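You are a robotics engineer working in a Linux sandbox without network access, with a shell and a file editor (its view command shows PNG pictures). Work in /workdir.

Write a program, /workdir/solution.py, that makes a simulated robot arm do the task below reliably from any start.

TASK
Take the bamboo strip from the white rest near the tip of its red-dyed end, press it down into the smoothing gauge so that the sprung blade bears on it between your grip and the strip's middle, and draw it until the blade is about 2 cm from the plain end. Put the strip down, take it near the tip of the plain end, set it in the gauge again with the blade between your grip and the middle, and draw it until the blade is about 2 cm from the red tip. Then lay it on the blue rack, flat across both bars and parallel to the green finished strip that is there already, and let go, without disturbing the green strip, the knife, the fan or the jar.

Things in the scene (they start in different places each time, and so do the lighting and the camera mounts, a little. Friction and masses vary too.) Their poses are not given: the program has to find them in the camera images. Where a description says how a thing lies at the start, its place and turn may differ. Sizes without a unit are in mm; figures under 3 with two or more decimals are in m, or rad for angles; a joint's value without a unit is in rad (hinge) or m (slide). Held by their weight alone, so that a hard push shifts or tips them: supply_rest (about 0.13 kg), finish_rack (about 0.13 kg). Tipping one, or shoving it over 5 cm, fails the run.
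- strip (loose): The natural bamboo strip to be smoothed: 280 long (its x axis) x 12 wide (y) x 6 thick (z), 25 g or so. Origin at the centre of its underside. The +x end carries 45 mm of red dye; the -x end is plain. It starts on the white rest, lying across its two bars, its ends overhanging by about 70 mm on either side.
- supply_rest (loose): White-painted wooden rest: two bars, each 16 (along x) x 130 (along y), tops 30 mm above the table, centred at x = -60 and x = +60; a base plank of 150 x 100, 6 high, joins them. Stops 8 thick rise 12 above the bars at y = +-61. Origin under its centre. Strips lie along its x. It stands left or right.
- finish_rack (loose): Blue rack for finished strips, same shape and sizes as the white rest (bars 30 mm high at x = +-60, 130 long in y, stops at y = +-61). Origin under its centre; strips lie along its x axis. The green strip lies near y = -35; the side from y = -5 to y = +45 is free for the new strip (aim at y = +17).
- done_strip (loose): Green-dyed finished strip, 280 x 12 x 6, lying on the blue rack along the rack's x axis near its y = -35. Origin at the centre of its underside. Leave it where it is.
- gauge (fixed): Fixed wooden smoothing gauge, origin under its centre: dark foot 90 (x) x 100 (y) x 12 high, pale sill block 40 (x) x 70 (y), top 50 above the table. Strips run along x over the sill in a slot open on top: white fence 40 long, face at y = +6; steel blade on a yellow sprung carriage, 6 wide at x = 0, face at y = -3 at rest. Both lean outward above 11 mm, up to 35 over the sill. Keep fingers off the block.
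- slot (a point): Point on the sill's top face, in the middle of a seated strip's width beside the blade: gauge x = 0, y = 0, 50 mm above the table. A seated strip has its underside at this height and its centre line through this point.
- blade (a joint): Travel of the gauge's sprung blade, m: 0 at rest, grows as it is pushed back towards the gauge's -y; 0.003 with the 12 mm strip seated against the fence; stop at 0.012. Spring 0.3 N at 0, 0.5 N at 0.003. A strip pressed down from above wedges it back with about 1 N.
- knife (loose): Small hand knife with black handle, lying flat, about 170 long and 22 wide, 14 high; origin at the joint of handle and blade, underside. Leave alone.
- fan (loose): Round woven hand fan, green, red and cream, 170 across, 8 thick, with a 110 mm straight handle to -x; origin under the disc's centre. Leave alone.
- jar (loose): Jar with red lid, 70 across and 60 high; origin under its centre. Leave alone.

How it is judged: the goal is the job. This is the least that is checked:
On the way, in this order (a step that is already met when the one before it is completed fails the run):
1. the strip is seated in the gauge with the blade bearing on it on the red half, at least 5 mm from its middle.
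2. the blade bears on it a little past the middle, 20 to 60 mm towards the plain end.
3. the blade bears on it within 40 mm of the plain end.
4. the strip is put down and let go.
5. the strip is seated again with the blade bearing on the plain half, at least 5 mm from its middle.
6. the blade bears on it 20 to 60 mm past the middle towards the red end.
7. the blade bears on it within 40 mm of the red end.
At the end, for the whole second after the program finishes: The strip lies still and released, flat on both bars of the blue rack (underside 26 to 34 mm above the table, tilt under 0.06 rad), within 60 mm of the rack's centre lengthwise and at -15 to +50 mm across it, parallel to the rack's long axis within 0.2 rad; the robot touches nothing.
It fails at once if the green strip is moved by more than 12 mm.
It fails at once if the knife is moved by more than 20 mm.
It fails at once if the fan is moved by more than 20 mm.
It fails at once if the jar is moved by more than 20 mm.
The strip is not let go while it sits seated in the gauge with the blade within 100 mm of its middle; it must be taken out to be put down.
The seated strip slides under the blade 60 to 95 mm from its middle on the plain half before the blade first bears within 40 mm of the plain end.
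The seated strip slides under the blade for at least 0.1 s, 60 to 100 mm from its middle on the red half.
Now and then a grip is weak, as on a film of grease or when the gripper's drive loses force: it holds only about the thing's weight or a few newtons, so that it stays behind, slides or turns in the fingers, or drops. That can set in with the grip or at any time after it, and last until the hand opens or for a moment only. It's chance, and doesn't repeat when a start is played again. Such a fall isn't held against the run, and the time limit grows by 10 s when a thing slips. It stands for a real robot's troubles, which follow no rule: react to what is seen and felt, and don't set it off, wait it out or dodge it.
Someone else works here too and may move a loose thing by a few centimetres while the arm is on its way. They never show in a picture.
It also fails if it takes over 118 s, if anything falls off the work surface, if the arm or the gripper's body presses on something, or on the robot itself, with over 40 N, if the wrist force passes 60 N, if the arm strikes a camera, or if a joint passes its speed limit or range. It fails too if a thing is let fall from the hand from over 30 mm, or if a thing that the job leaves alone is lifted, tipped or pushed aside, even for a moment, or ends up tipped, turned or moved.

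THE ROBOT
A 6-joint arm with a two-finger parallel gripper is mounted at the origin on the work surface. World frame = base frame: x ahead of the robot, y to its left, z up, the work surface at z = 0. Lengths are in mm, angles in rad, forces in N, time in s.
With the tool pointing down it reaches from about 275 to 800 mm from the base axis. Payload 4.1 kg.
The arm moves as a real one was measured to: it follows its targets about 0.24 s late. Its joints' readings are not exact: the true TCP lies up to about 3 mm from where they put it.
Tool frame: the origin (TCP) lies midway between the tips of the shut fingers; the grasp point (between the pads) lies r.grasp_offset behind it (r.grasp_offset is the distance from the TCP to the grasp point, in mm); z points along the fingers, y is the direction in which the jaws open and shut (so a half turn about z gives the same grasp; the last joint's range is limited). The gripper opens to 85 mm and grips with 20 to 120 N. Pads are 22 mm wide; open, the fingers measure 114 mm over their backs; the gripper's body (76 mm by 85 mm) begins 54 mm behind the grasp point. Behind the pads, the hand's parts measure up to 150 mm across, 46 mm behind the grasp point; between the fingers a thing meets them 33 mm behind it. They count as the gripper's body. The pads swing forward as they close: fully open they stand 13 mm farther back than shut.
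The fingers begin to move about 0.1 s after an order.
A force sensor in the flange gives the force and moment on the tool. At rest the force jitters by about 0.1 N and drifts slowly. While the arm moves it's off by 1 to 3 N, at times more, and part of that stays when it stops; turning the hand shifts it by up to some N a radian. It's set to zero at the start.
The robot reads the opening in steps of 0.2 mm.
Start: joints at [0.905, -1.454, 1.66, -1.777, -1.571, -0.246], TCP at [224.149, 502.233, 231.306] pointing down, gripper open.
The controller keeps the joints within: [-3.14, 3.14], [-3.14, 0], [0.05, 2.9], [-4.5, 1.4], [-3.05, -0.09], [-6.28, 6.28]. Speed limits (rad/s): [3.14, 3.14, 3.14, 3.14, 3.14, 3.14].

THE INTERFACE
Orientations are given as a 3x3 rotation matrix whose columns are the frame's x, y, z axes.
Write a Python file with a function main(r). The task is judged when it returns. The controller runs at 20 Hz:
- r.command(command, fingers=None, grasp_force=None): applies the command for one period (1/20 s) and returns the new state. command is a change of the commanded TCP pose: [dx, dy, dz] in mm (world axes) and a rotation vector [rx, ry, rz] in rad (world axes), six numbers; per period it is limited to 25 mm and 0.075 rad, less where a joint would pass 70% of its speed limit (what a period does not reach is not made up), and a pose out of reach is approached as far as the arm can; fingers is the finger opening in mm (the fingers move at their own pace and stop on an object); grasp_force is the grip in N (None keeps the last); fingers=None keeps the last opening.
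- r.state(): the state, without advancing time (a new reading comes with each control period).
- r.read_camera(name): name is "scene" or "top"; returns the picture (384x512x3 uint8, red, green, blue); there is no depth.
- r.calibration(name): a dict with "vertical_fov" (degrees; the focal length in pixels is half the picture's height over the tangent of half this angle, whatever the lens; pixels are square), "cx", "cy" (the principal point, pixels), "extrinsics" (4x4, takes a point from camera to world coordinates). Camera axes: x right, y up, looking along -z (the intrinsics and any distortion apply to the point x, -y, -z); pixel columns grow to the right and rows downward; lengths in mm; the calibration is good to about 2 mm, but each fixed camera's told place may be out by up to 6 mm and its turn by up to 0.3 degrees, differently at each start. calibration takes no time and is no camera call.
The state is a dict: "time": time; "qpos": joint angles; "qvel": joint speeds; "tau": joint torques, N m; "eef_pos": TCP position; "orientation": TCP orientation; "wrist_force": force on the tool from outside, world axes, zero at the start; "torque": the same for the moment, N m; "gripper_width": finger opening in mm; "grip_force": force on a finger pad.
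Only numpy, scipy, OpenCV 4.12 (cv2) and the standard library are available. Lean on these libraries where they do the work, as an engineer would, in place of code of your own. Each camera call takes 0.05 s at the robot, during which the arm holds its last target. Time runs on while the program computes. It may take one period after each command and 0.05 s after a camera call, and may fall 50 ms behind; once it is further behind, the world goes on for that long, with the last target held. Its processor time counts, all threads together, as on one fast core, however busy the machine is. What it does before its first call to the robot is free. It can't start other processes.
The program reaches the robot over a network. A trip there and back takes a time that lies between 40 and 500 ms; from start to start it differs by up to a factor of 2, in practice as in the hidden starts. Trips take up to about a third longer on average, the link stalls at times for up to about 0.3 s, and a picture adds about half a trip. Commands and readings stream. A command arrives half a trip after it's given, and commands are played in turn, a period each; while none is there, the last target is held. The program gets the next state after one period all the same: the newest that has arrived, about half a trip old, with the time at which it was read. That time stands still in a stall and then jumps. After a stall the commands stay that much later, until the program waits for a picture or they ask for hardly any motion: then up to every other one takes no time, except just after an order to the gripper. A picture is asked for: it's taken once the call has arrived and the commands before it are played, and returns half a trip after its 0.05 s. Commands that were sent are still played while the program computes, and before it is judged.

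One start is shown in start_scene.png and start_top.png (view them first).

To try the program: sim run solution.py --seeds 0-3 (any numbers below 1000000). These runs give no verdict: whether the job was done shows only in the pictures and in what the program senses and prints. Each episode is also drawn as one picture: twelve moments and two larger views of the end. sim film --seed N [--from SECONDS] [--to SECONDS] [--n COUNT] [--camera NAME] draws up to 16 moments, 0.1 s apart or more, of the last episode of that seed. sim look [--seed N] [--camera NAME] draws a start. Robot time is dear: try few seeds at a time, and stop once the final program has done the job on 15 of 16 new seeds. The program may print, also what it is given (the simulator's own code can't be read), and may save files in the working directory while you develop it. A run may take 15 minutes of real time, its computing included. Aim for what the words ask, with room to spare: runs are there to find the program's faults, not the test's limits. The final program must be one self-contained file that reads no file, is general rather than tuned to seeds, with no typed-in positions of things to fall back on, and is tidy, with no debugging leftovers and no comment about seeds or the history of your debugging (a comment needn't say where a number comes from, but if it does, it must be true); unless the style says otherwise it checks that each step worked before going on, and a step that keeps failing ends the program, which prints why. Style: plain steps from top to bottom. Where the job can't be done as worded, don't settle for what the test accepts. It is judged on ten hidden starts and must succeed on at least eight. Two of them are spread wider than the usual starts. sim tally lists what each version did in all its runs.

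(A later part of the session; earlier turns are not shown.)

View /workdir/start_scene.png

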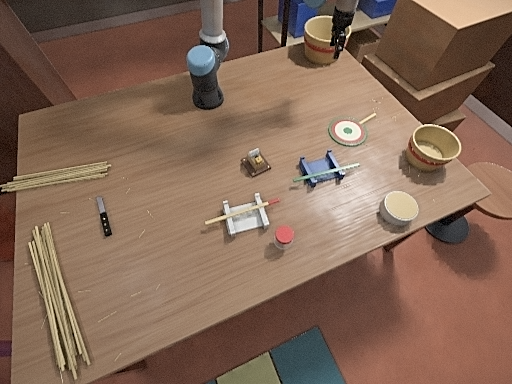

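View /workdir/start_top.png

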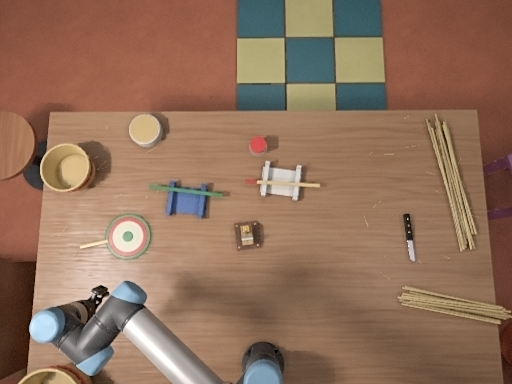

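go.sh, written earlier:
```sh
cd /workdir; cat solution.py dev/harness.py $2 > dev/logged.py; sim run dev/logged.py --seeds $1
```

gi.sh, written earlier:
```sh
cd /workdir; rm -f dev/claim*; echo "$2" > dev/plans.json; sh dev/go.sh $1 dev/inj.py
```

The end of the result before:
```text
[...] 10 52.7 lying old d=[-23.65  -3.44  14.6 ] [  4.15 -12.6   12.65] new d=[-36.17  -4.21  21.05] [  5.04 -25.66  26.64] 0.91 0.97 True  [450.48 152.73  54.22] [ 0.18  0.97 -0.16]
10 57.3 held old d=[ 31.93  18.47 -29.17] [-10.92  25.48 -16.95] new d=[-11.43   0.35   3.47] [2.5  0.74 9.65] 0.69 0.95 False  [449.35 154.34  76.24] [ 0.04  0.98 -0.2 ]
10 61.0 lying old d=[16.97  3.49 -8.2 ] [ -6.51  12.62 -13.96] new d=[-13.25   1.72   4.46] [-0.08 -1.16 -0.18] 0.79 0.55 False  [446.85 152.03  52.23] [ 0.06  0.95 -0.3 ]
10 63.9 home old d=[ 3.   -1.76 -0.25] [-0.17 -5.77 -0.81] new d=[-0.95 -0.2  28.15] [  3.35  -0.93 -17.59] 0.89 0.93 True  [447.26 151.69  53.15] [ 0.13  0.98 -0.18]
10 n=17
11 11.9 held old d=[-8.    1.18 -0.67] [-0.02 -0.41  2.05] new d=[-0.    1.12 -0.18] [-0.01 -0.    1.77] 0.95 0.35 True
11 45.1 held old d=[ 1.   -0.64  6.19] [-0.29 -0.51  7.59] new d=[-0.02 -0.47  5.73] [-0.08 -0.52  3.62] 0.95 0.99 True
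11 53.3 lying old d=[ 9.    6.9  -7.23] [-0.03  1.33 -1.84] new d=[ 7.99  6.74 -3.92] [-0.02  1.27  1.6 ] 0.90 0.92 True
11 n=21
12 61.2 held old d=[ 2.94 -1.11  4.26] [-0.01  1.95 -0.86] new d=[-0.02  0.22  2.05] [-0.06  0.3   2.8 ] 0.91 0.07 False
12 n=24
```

```bash
cd /workdir && cat -n solution.py | sed -n 1,480p
```

```bash
cd /workdir && cat -n solution.py | sed -n '481,$p'
```

```bash
cd /workdir && cat dev/harness.py dev/go.sh dev/gi.sh dev/t15.py dev/ev.py; sim tally
```

```text
     1	"""Smooth a bamboo strip in the gauge from both ends, then lay it on the blue rack.
     2	
     3	Lengths are in mm, angles in rad, forces in N and moments in N mm. All poses are kept in the frame in
     4	which the top camera sees the table; the hand's place in that frame is corrected from the held strip.
     5	"""
     6	from collections import namedtuple
     7	from itertools import product
     8	
     9	import cv2
    10	import numpy as np
    11	from scipy.spatial import KDTree
    12	from scipy.spatial.transform import Rotation
    13	
    14	cv2.setNumThreads(1)
    15	
    16	PERIOD = 0.05
    17	UP = np.array([0.0, 0.0, 1.0])
    18	RED, PLAIN = 1, -1          # the strip's ends, as signs along its axis
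    19	ON_TABLE, ON_BARS, ON_SILL = 3, 33, 53  # heights of the strip's centre line
    20	GRIP_DEPTH = 4              # TCP below the strip's centre line: low enough to grip, high enough to pass over the racks
    21	GRIP_FORCE = 110
    22	RELEASE_OPENING = 28
    23	CARRY_HEIGHT = 102
    24	FIRST_LEVER = 72            # from grip to blade as the strip is seated
    25	LAST_BLADE = -120           # blade's last place on the strip, from its middle towards the gripped end
    26	TRIES = 4
    27	
    28	
    29	class StepFailed(Exception):
    30	    """A step did not work, but may be tried again."""
    31	
    32	
    33	class GiveUp(Exception):
    34	    """The job cannot go on."""
    35	
    36	
    37	# ---------------------------------------------------------------- geometry
    38	
    39	Strip = namedtuple("Strip", "mid axis")  # centre, and unit vector towards the red end
    40	Box = namedtuple("Box", "corners colour")
    41	
    42	
    43	def unit(v):
    44	    return v / np.linalg.norm(v)
    45	
    46	
    47	def heading(v):
    48	    return np.arctan2(v[1], v[0])
    49	
    50	
    51	def frame(yaw, pitch=0.0, roll=0.0):
    52	    """Rotation matrix of a frame that is turned by yaw, dips its x axis by pitch and rolls about that axis."""
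    53	    return Rotation.from_euler("ZYX", [yaw, pitch, roll]).as_matrix()
    54	
    55	
    56	def to_world(pose, points):
    57	    """Points of a thing that stands on the table at pose = (x, y, yaw)."""
    58	    return np.asarray(points, float) @ frame(pose[2]).T + [pose[0], pose[1], 0]
    59	
    60	
    61	def to_local(pose, points):
    62	    return (points - np.array([pose[0], pose[1], 0])) @ frame(pose[2])
    63	
    64	
    65	def box(xs, ys, zs, colour, lean=0):
    66	    return Box(np.array([[x, y + lean * (z == zs[1]), z] for z in zs for y in ys for x in xs], float), colour)
    67	
    68	
    69	def rest_boxes(colour):
    70	    return ([box((-75, 75), (-50, 50), (0, 6), colour)]
    71	            + [box((x - 8, x + 8), (-65, 65), (6, 30), colour) for x in (-60, 60)]
    72	            + [box((x - 8, x + 8), (y - 4, y + 4), (30, 42), colour) for x in (-60, 60) for y in (-61, 61)])
    73	
    74	
    75	WOOD = (160, 120, 90)
    76	MODELS = {
    77	    "rest": rest_boxes((210, 205, 200)),
    78	    "rack": rest_boxes((65, 85, 145)) + [box((-140, 140), (-41, -29), (30, 36), (85, 135, 85))],
    79	    "gauge": [box((-45, 45), (-50, 50), (0, 12), (85, 58, 48)),
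    80	              box((-20, 20), (-35, 35), (12, 50), (185, 155, 115)),
    81	              box((-20, 20), (6, 12), (50, 61), (190, 185, 175)),
    82	              box((-20, 20), (6, 12), (61, 85), (200, 195, 185), lean=7),
    83	              box((-13, 13), (-33, -9), (50, 60), (200, 165, 70)),
    84	              box((-3, 3), (-10, -3), (50, 61), (80, 70, 55)),
    85	              box((-3, 3), (-10, -3), (61, 85), (110, 100, 80), lean=-7)]
    86	             + [box((x - 3, x + 3), (y - 3, y + 3), (12, 13.5), (190, 155, 110)) for x in (-35, 35) for y in (-40, 40)],
    87	    "jar": [box((-35, 35), (-35, 35), (0, 60), None)],
    88	}
    89	
    90	
    91	# ---------------------------------------------------------------- cameras
    92	
    93	WORK_AREA = np.array([[200.0, -600.0], [900.0, 600.0]])
    94	
    95	
    96	def work_grid(z, cell=4):
    97	    xs, ys = (np.arange(low, high, cell) for low, high in WORK_AREA.T)
    98	    return np.stack(np.meshgrid(xs, ys, [z], indexing="ij"), -1)[:, :, 0]
    99	
   100	
   101	class Camera:
   102	    def __init__(self, calibration):
   103	        extrinsics = np.array(calibration["extrinsics"], float)
   104	        self.rot, self.pos = extrinsics[:3, :3], extrinsics[:3, 3]
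   105	        self.centre = np.array([calibration["cx"], calibration["cy"]])
   106	        self.focal = 192 / np.tan(np.radians(calibration["vertical_fov"]) / 2)
   107	        self.picture = self.cues = self.clear = None
   108	
   109	    def show(self, picture, capsules):
   110	        """Keep a new picture, colour-balanced on the table, with a mask of where it is clear of the given capsules
   111	        and the cues by which the strip is told from its background."""
   112	        table = np.median(self.sample(picture, work_grid(0, 20)), axis=(0, 1))
   113	        self.picture = picture * np.float32(WOOD / table)
   114	        self.clear = np.ones(picture.shape[:2], np.float32)
   115	        for capsule in capsules:
   116	            self.mask(*capsule)
   117	        red, green, blue = cv2.split(self.picture)
   118	        grey = cv2.cvtColor(self.picture, cv2.COLOR_RGB2GRAY) + 15
   119	        light = cv2.GaussianBlur(grey, (0, 0), 1.2)
   120	        redness = (red - green) / light      # white 0.07, bamboo 0.18, wood 0.29, dye 0.65; shadows hardly matter
   121	        yellowness = (green - blue) / light  # white 0.07, wood and bamboo 0.22
   122	        tint = 1.1 * yellowness - redness + 0.04  # wood 0, bamboo 0.12, dye and blue below -0.3
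   123	        is_green = cv2.dilate(np.float32((tint > 0.2) & (redness < 0.06) & (light > 50)), np.ones((3, 3)))
   124	        usable = (1 - is_green) * cv2.dilate(self.clear, np.ones((7, 7)))  # the mask without its margin
   125	        self.cues = [tint, yellowness, np.log(grey), redness, usable]
   126	
   127	    def mask(self, start, end, radius):
   128	        for point in np.linspace(start, end, 12):
   129	            size = self.focal * radius / ((self.pos - point) @ self.rot[:, 2])
   130	            cv2.circle(self.clear, np.round(self.project(point)).astype(int).tolist(), round(size), 0, -1)
   131	
   132	    def project(self, points):
   133	        local = (points - self.pos) @ self.rot
   134	        return self.centre + self.focal * local[..., :2] * [1, -1] / -local[..., 2:]
   135	
   136	    def at_height(self, pixel, z):
   137	        u, v = (pixel - self.centre) / self.focal
   138	        ray = self.rot @ [u, -v, -1]
   139	        return self.pos + ray * (z - self.pos[2]) / ray[2]
   140	
   141	    def sample(self, image, grid):
   142	        return cv2.remap(image, np.float32(self.project(grid)), None, cv2.INTER_LINEAR, borderMode=cv2.BORDER_REPLICATE)
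   143	
   144	    def cues_at(self, grid):
   145	        pixels = np.float32(self.project(grid))
   146	        return np.array([cv2.remap(cue, pixels, None, cv2.INTER_LINEAR, borderMode=cv2.BORDER_REPLICATE) for cue in self.cues])
   147	
   148	    def window(self, points, border):
   149	        """Corner and size of the pixel rectangle around some points."""
   150	        pixels = self.project(points.reshape(-1, 3))
   151	        corner = np.floor(pixels.min(0)).astype(int) - border
   152	        return corner, np.ceil(pixels.max(0)).astype(int) + border + 1 - corner
   153	
   154	    def crop(self, corner, size):
   155	        """The picture in a window, and where it is clear of the arm."""
   156	        return [cv2.getRectSubPix(image, size.tolist(), (corner + (size - 1) / 2).tolist())
   157	                for image in (self.picture, self.clear)]
   158	
   159	
   160	# ---------------------------------------------------------------- seeing the gauge, the rest, the rack and the jar
   161	
   162	FACES = [(4, 5, 7, 6), (0, 1, 5, 4), (3, 2, 6, 7), (2, 0, 4, 6), (1, 3, 7, 5)]
   163	FINE = 5  # models are drawn this many times finer than the camera's pixels
   164	
   165	
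   166	def corners_of(model, pose):
   167	    return to_world(pose, [b.corners for b in model])
   168	
   169	
   170	def face_colours(model):
   171	    return np.float32([np.multiply(b.colour, shade) for b in model for shade in (1, 0.8, 0.8, 0.8, 0.8)])
   172	
   173	
   174	def draw_faces(camera, model, pose, corner, size):
   175	    """Fine picture of a window in which 0 is the background and the model's faces count from 1."""
   176	    labels = np.zeros(size[::-1] * FINE, np.uint8)
   177	    points = corners_of(model, pose)
   178	    pixels = np.round(((camera.project(points) - corner + 0.5) * FINE - 0.5) * 16).astype(np.int32)
   179	    quads = points[:, FACES]
   180	    normals = np.cross(quads[:, :, 1] - quads[:, :, 0], quads[:, :, 3] - quads[:, :, 0])
   181	    facing = np.sum(normals * (camera.pos - quads[:, :, 0]), -1) > 0
   182	    for i in np.lexsort((-np.linalg.norm(points.mean(1) - camera.pos, axis=1), points[:, 0, 2])):
   183	        for j in np.flatnonzero(facing[i]):
   184	            cv2.fillConvexPoly(labels, pixels[i, FACES[j], :], int(1 + 5 * i + j), shift=4)
   185	    return labels
   186	
   187	
   188	def paint(labels, palette):
   189	    coarse = cv2.resize(np.take(palette, labels, 0), None, fx=1 / FINE, fy=1 / FINE, interpolation=cv2.INTER_AREA)
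   190	    return cv2.GaussianBlur(coarse, (0, 0), 0.7)
   191	
   192	
   193	def tones(picture):
   194	    """How a picture differs from the table's wood in brightness and in colour."""
   195	    red, green, blue = cv2.split(np.log((picture + 10) / (np.float32(WOOD) + 10)))
   196	    return cv2.merge([green, 3 * (red - green), 3 * (green - blue)])
   197	
   198	
   199	def match_model(camera, model, centre, spread, yaws):
   200	    """Score and rough pose of the best match of a model that stands within `spread` of `centre`. The score, 1 at
   201	    best, compares the tones over the pixels that the arm leaves clear."""
   202	    around = np.array(list(product((-1, 1), (-1, 1), (0,)))) * [*spread, 0]
   203	    outline = np.vstack([corners_of(model, (*centre, yaw)) for yaw in yaws]).reshape(-1, 3)
   204	    origin, size = camera.window(outline + around[:, None], 5)
   205	    picture, clear = camera.crop(origin, size)
   206	    seen = tones(picture) * clear[..., None]
   207	    palette = np.float32([WOOD, *face_colours(model)])
   208	    matches = []
   209	    for yaw in yaws:
   210	        corner, size = camera.window(corners_of(model, (*centre, yaw)), 4)
   211	        template = tones(paint(draw_faces(camera, model, (*centre, yaw), corner, size), palette))
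   212	        power = np.sum(template**2, 2)
   213	        visible = np.maximum(cv2.matchTemplate(clear, power, cv2.TM_CCORR), 0.6 * power.sum())
   214	        contrast = cv2.matchTemplate(np.sum(seen**2, 2), np.ones_like(power), cv2.TM_CCORR) + 0.1 * power.sum()
   215	        _, score, _, where = cv2.minMaxLoc(2 * cv2.matchTemplate(seen, template, cv2.TM_CCORR) / (visible + contrast))
   216	        place = camera.at_height(camera.project(np.r_[centre, 20]) + origin + where - corner, 20)
   217	        matches.append((score, np.r_[place[:2], yaw]))
   218	    return max(matches, key=lambda m: m[0])
   219	
   220	
   221	def fit_model(camera, model, pose):
   222	    """Refine a pose by Gauss-Newton steps, estimating each face's colour and the background on the way."""
   223	    corner, size = camera.window(corners_of(model, pose), 7)
   224	    seen, clear = camera.crop(corner, size)
   225	    seen = cv2.GaussianBlur(seen, (0, 0), 0.6)
   226	    count = 1 + 5 * len(model)
   227	    rows, columns = np.indices(size[::-1] * FINE) // FINE
   228	    bins = (rows * size[0] + columns) * count
   229	    weight = clear.reshape(-1, 1)
   230	    steps = np.array([1.5, 1.5, 0.03])
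   231	    for _ in range(10):
   232	        shares = np.bincount((bins + draw_faces(camera, model, pose, corner, size)).ravel(), minlength=size.prod() * count)
   233	        shares = cv2.GaussianBlur(np.float32(shares / FINE**2).reshape(size[1], size[0], count), (0, 0), 0.7)
   234	        free = (shares[..., :1] > 0.95) * clear[..., None]
   235	        background = cv2.GaussianBlur(seen * free, (0, 0), 2) / (cv2.GaussianBlur(free, (0, 0), 2)[..., None] + 1e-6)
   236	        faces = shares[..., 1:].reshape(-1, count - 1)
   237	        own = (seen - shares[..., :1] * background).reshape(-1, 3)
   238	        colours = np.linalg.solve((faces * weight).T @ faces + 0.02 * np.eye(count - 1),
   239	                                  (faces * weight).T @ own + 0.02 * face_colours(model))
   240	        error = own - faces @ colours
   241	        weight = np.float32(clear.reshape(-1, 1) / (1 + np.sum(error**2, 1, keepdims=True) / 25**2))
   242	        palette = np.float32(np.vstack([[0, 0, 0, 1], np.pad(colours, ((0, 0), (0, 1)))]))
   243	        slopes = []
   244	        for step in np.diag(steps):
   245	            ahead, behind = (paint(draw_faces(camera, model, p, corner, size), palette) for p in (pose + step, pose - step))
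   246	            change = (ahead - behind) / 2
   247	            slopes.append((change[..., :3] + change[..., 3:] * background).reshape(-1, 3) * np.sqrt(weight))
   248	        move = np.linalg.lstsq(np.reshape(slopes, (3, -1)).T, (error * np.sqrt(weight)).ravel(), rcond=None)[0]
   249	        pose = pose + steps * np.clip(1.3 * move, -2, 2)
   250	        if np.abs(move).max() < 0.05:
   251	            break
   252	    return pose
   253	
   254	
   255	def find_jar(camera):
   256	    """Pose of the one round red patch as wide as the jar's lid, or None if it is hidden."""
   257	    grid = work_grid(60)
   258	    _, _, _, redness, usable = camera.cues_at(grid)
   259	    depth = cv2.distanceTransform(np.uint8((redness > 0.5) & (usable > 0.5)), cv2.DIST_L2, 5)
   260	    _, radius, _, (j, i) = cv2.minMaxLoc(depth)
   261	    return np.r_[grid[i, j, :2], 0] if radius * 4 > 24 else None
   262	
   263	
   264	def find_clutter(camera):
   265	    """Points of the table that are covered by something green, grey or black."""
   266	    grid = work_grid(8)
   267	    red, green, _ = np.moveaxis(camera.sample(camera.picture, grid), -1, 0)
   268	    return grid[((red < 1.1 * green + 3) | (red < 45)) & (camera.sample(camera.clear, grid) > 0.5)]
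   269	
   270	
   271	# ---------------------------------------------------------------- seeing the strip
   272	
   273	STATIONS = np.arange(-140, 141, 2.0)
   274	DYED = STATIONS > 95
   275	PATTERN = np.float32(np.stack([~DYED, DYED], -1)[:, None])
   276	Reach = namedtuple("Reach", "along sideways up")  # how far from a guess the strip is looked for
   277	Sighting = namedtuple("Sighting", "strip plain red in_both")  # the shares of its two parts that were seen, and by both cameras?
   278	FLANK = 14  # the background is read this far to either side of the strip's centre line
   279	
   280	
   281	def likeness(cues, left, right):
   282	    """How much places look like plain bamboo and like red dye, given their cues and those to either side. Bamboo
   283	    stands out from wood by its tint and brightness, and from white or blue by its yellowness."""
   284	    tint, yellowness, brightness, redness, usable = cues
   285	    yellow = np.clip((yellowness - 0.1) / 0.05, 0, 1)
   286	    contrasts = [np.maximum(yellow * (tint - flank[0] + 0.1 * np.clip(brightness - flank[2], 0, 0.35)), yellowness - flank[1])
   287	                 for flank in (left, right)]
   288	    not_wood = np.maximum(np.clip((tint - 0.01) / 0.03, 0, 1), np.maximum(left[1], right[1]) < 0)  # blue bleeds into it
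   289	    plain = np.clip(np.minimum(*contrasts) / 0.07, 0, 1) * not_wood
   290	    red = np.clip((np.minimum(left[0], right[0]) - tint - 0.03) / 0.13, 0, 1) * (redness > 0.15)
   291	    return np.stack([plain, red], -1) * usable[..., None]
   292	
   293	
   294	def straightened(camera, strip, along, across):
   295	    """The direction across the strip as the camera sees it, and a grid of points along and across the strip."""
   296	    side = unit(np.cross(strip.axis, camera.pos - strip.mid))
   297	    return side, strip.mid + along[:, None, None] * strip.axis + across[:, None] * side
   298	
   299	
   300	def ridges(camera, strip, along, reach):
   301	    """The likeness of places along the strip and up to `reach` to either side of it."""
   302	    cues = camera.cues_at(straightened(camera, strip, along, np.arange(-reach - FLANK, reach + FLANK + 1.0))[1])
   303	    cues = np.array([cv2.blur(cue, (3, 3)) for cue in cues])
   304	    return likeness(cues[..., FLANK:-FLANK], cues[..., :-2 * FLANK], cues[..., 2 * FLANK:])
   305	
   306	
   307	def sheared(image, along, slope):
   308	    """An image with rows at `along`, each moved sideways so that a line of this slope becomes a column."""
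   309	    shear = np.array([[1, (along[1] - along[0]) * slope, along[0] * slope], [0, 1, 0]])
   310	    return cv2.warpAffine(image, shear, image.shape[1::-1], flags=cv2.INTER_LINEAR | cv2.WARP_INVERSE_MAP)
   311	
   312	
   313	def in_view(camera, strip, along=STATIONS):
   314	    """Which places along the strip are not hidden."""
   315	    return camera.sample(camera.clear, strip.mid + along[None, :, None] * strip.axis)[0] > 0.5
   316	
   317	
   318	def trace_strip(camera, guess, reach):
   319	    """Points of the strip's centre line in one picture: the direction across, places along, offsets across.
   320	    The line is found by colour and then sharpened on the two edges of the strip's top face."""
   321	    side, _ = straightened(camera, guess, STATIONS, np.zeros(1))
   322	    along = np.arange(-140 - reach.along, 141 + reach.along, 2.0)
   323	    width = round(reach.sideways * np.hypot(*side[:2]) + reach.up * abs(side[2]))
   324	    ridge = cv2.blur(ridges(camera, guess, along, width), (5, 1))
   325	    lines = []
   326	    for slope in np.linspace(-width, width, 2 * (width // 3) + 1) / 140:
   327	        _, score, _, (j, i) = cv2.minMaxLoc(cv2.matchTemplate(sheared(ridge, along, slope), PATTERN, cv2.TM_CCORR))
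   328	        lines.append((score, slope, along[i] + 140, j - width))
   329	    _, slope, shift, offset = max(lines)
   330	    offset += slope * shift
   331	    line = Strip(guess.mid + shift * guess.axis + offset * side, unit(guess.axis + slope * side))
   332	    clear = in_view(camera, line)
   333	    visible = clear & ((ridges(camera, line, STATIONS, 2).max(1) * PATTERN[:, 0]).sum(1) > 0.5)
   334	    visible &= visible.sum() > max(25, 0.35 * clear.sum())
   335	
   336	    across = np.arange(-8, 8.1, 0.25)
   337	    half_width = 6 * unit(np.cross(UP, line.axis))
   338	    edges = 0
   339	    for edge in (3 * UP - half_width, 3 * UP + half_width):
   340	        grid = straightened(camera, Strip(line.mid + edge, line.axis), STATIONS, across)[1]
   341	        inner, outer = (np.log(camera.sample(camera.picture, grid + d * side) + 20) for d in (-1.5, 1.5))
   342	        edges = edges + np.sqrt(np.linalg.norm(cv2.blur(outer - inner, (1, 5)), axis=2)) * visible[:, None]
   343	    tilts = np.arange(-4, 4.1, 0.2) / 140
   344	    scores = np.array([sheared(edges, STATIONS, 4 * tilt).sum(0) for tilt in tilts])[:, 16:-16]
   345	    i, j = np.unravel_index(np.argmax(scores), scores.shape)
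   346	    return side, (STATIONS + shift)[visible], (offset + across[16 + j] + (slope + tilts[i]) * STATIONS)[visible]
   347	
   348	
   349	def locate_strip(cameras, guess, reach):
   350	    """Triangulate the strip within reach of a guess. Where only one camera sees it, the reach's proportions decide."""
   351	    sideways = unit(np.cross(UP, guess.axis))
   352	    basis = np.array([sideways, np.cross(guess.axis, sideways)])
   353	    prior = np.diag(np.tile([10 / reach.sideways, 10 / reach.up], 2))
   354	    strip = guess
   355	    for reach in (reach, Reach(16, 8, 2)):
   356	        traces = [trace_strip(camera, strip, reach) for camera in cameras]
   357	        rows = np.vstack([np.kron(np.c_[np.ones_like(along), along / 140], basis @ side) for side, along, _ in traces] + [prior])
   358	        fix = np.linalg.lstsq(rows, np.concatenate([offsets for _, _, offsets in traces] + [np.zeros(4)]), rcond=None)[0]
   359	        strip = Strip(strip.mid + fix[:2] @ basis, unit(strip.axis + fix[2:] @ basis / 140))
   360	        shifts = np.arange(-reach.along, reach.along + 1, 2.0)
   361	        along = np.arange(-140 - reach.along, 141 + reach.along, 2.0)
   362	        score = 0
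   363	        for camera in cameras:
   364	            evidence = ridges(camera, strip, along, 0)
   365	            evidence[:, 0, 0] -= 0.4 * in_view(camera, strip, along)  # bamboo that is missing counts against a place
   366	            score = score + cv2.matchTemplate(evidence, PATTERN, cv2.TM_CCORR).ravel()
   367	        strip = Strip(strip.mid + min(shifts[score > score.max() - 0.3], key=abs) * strip.axis, strip.axis)
   368	    seen = np.max([ridges(camera, strip, STATIONS, 2) for camera in cameras], axis=(0, 2))
   369	    clear = np.any([in_view(camera, strip) for camera in cameras], axis=0)
   370	    plain = seen[clear & ~DYED, 0].sum() / max(np.sum(clear & ~DYED), 50)
   371	    return Sighting(strip, plain, seen[DYED, 1].mean(), all(len(along) > 45 for _, along, _ in traces))
   372	
   373	
   374	def spot_strip(camera):
   375	    """Rough place of the strip, wherever it lies: the red patch with the best line of bamboo leading up to it."""
   376	    grid = work_grid(25)
   377	    tint, _, _, redness, _ = camera.cues_at(grid)
   378	    patches = grid[(redness > 0.15) & (tint < -0.12) & (tint <= cv2.erode(tint, np.ones((3, 3))))]
   379	    if not len(patches):
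   380	        raise StepFailed("the strip is not to be seen")
   381	    axes = np.array([frame(yaw)[:, 0] for yaw in np.arange(0, 2 * np.pi, 0.03)])
   382	    sides = FLANK * np.cross(UP, axes)
   383	    score = 0
   384	    for distance in np.arange(-250, 11, 10):
   385	        places = patches[:, None] + distance * axes
   386	        like = likeness(camera.cues_at(places), camera.cues_at(places + sides), camera.cues_at(places - sides))
   387	        score = score + (like[..., 0] if distance < -20 else 2 * like[..., 1])
   388	    i, j = np.unravel_index(np.argmax(score), score.shape)
   389	    return Strip(patches[i] - 117 * axes[j], axes[j])
   390	
   391	
   392	def level_at(strip, z):
   393	    return Strip(np.r_[strip.mid[:2], z], unit(strip.axis * [1, 1, 0]))
   394	
   395	
   396	# ---------------------------------------------------------------- the arm
   397	
   398	ARM_GEOMETRY = ((162.5, 0, np.pi / 2), (0, -425, 0), (0, -392.2, 0), (133.3, 0, np.pi / 2), (99.7, 0, -np.pi / 2),
   399	                (99.6, 0, 0))  # Denavit-Hartenberg offset, length and twist
   400	
   401	
   402	class Arm:
   403	    """Moves the hand. Its pose is (x, y, z, yaw, pitch, roll); the jaws close along that frame's y axis."""
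   404	
   405	    def __init__(self, robot):
   406	        self.robot = robot
   407	        self.state = robot.state()
   408	        self.pose = np.r_[self.state["eef_pos"], heading(self.state["orientation"][:, 0]), 0, 0]
   409	        self.home = self.pose.copy()
   410	        self.shift = np.zeros(3)  # the robot's own coordinates minus the cameras'
   411	        self.opening = 85
   412	
   413	    @property
   414	    def rotation(self):
   415	        return frame(*self.pose[3:])
   416	
   417	    @property
   418	    def holding(self):
   419	        return self.opening == 0 and self.state["gripper_width"] > 1
   420	
   421	    @property
   422	    def firm(self):
   423	        return self.holding and self.state["grip_force"] > 0.7 * GRIP_FORCE
   424	
   425	    @property
   426	    def holding_on_edge(self):
   427	        return self.firm and self.state["gripper_width"] < 5
   428	
   429	    def links(self):
   430	        """Forearm, wrist and hand as capsules (start, end, radius), to tell what they hide from the cameras."""
   431	        link, joints = np.diag([-1.0, -1, 1, 1]), []
   432	        for angle, (offset, length, twist) in zip(self.state["qpos"], ARM_GEOMETRY):
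   433	            step = np.eye(4)
   434	            step[:3, :3], step[:3, 3] = frame(angle, 0, twist), frame(angle) @ [length, 0, offset]
   435	            link = link @ step
   436	            joints.append(link[:3, 3])
   437	        _, elbow, forearm_end, wrist_1, wrist_2, flange = joints
   438	        tip = self.state["eef_pos"]
   439	        palm = tip + 0.45 * (flange - tip)
   440	        return [(elbow, forearm_end, 50), (forearm_end - 0.1 * (wrist_1 - forearm_end), wrist_1, 52),
   441	                (wrist_1 - 0.1 * (wrist_2 - wrist_1), wrist_2, 52), (wrist_2 + 0.2 * (wrist_2 - flange), flange, 48),
   442	                (flange, palm, 55), (palm, tip + 0.1 * (flange - tip), 32)]
   443	
   444	    def step(self, pose):
   445	        turn = Rotation.from_matrix(frame(*pose[3:]) @ self.rotation.T).as_rotvec()
   446	        self.state = self.robot.command(np.r_[pose[:3] - self.pose[:3], turn], self.opening, GRIP_FORCE)
   447	        self.pose = np.array(pose)
   448	
   449	    def wait(self, seconds):
   450	        for _ in range(round(seconds / PERIOD)):
   451	            self.step(self.pose)
   452	
   453	    def settle(self):
   454	        """Wait until the hand has arrived; if it cannot get there, take its pose from where it stands."""
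   455	        self.wait(0.2)
   456	        for _ in range(round(2.5 / PERIOD)):
   457	            self.step(self.pose)
   458	            reached = self.state["eef_pos"] - self.shift
   459	            if np.linalg.norm(reached - self.pose[:3]) < 3 and np.abs(self.state["qvel"]).max() < 0.06:
   460	                return
   461	        self.pose[:3] = reached
   462	
   463	    def nearest(self, yaw, cycle=2 * np.pi):
   464	        """The equivalent yaw that takes the least turning within the last joint's range."""
   465	        return min((y for y in yaw + cycle * np.arange(-4, 5) if abs(y) < 4.8), key=lambda y: abs(y - self.pose[3]))
   466	
   467	    def move(self, goal, speed=300, carrying=False):
   468	        """Move smoothly in a straight line. When carrying, stop as soon as the grip gives way."""
   469	        start, change = self.pose, goal - self.pose
   470	        distance = np.linalg.norm(change[:3])
   471	        seconds = max(1.5 * distance / speed, np.sqrt(distance / 200), 1.2 * np.linalg.norm(change[3:]), 0.2)
   472	        for u in np.linspace(0, 1, int(seconds / PERIOD) + 2)[1:]:
   473	            self.step(start + change * u * u * (3 - 2 * u))
   474	            if carrying and not self.firm:
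   475	                raise StepFailed("the grip gave way")
   476	
   477	    def move_to_height(self, z, speed=200, carrying=False):
   478	        self.move(at_height(self.pose, z), speed, carrying)
   479	
   480	    def set_fingers(self, opening):
```

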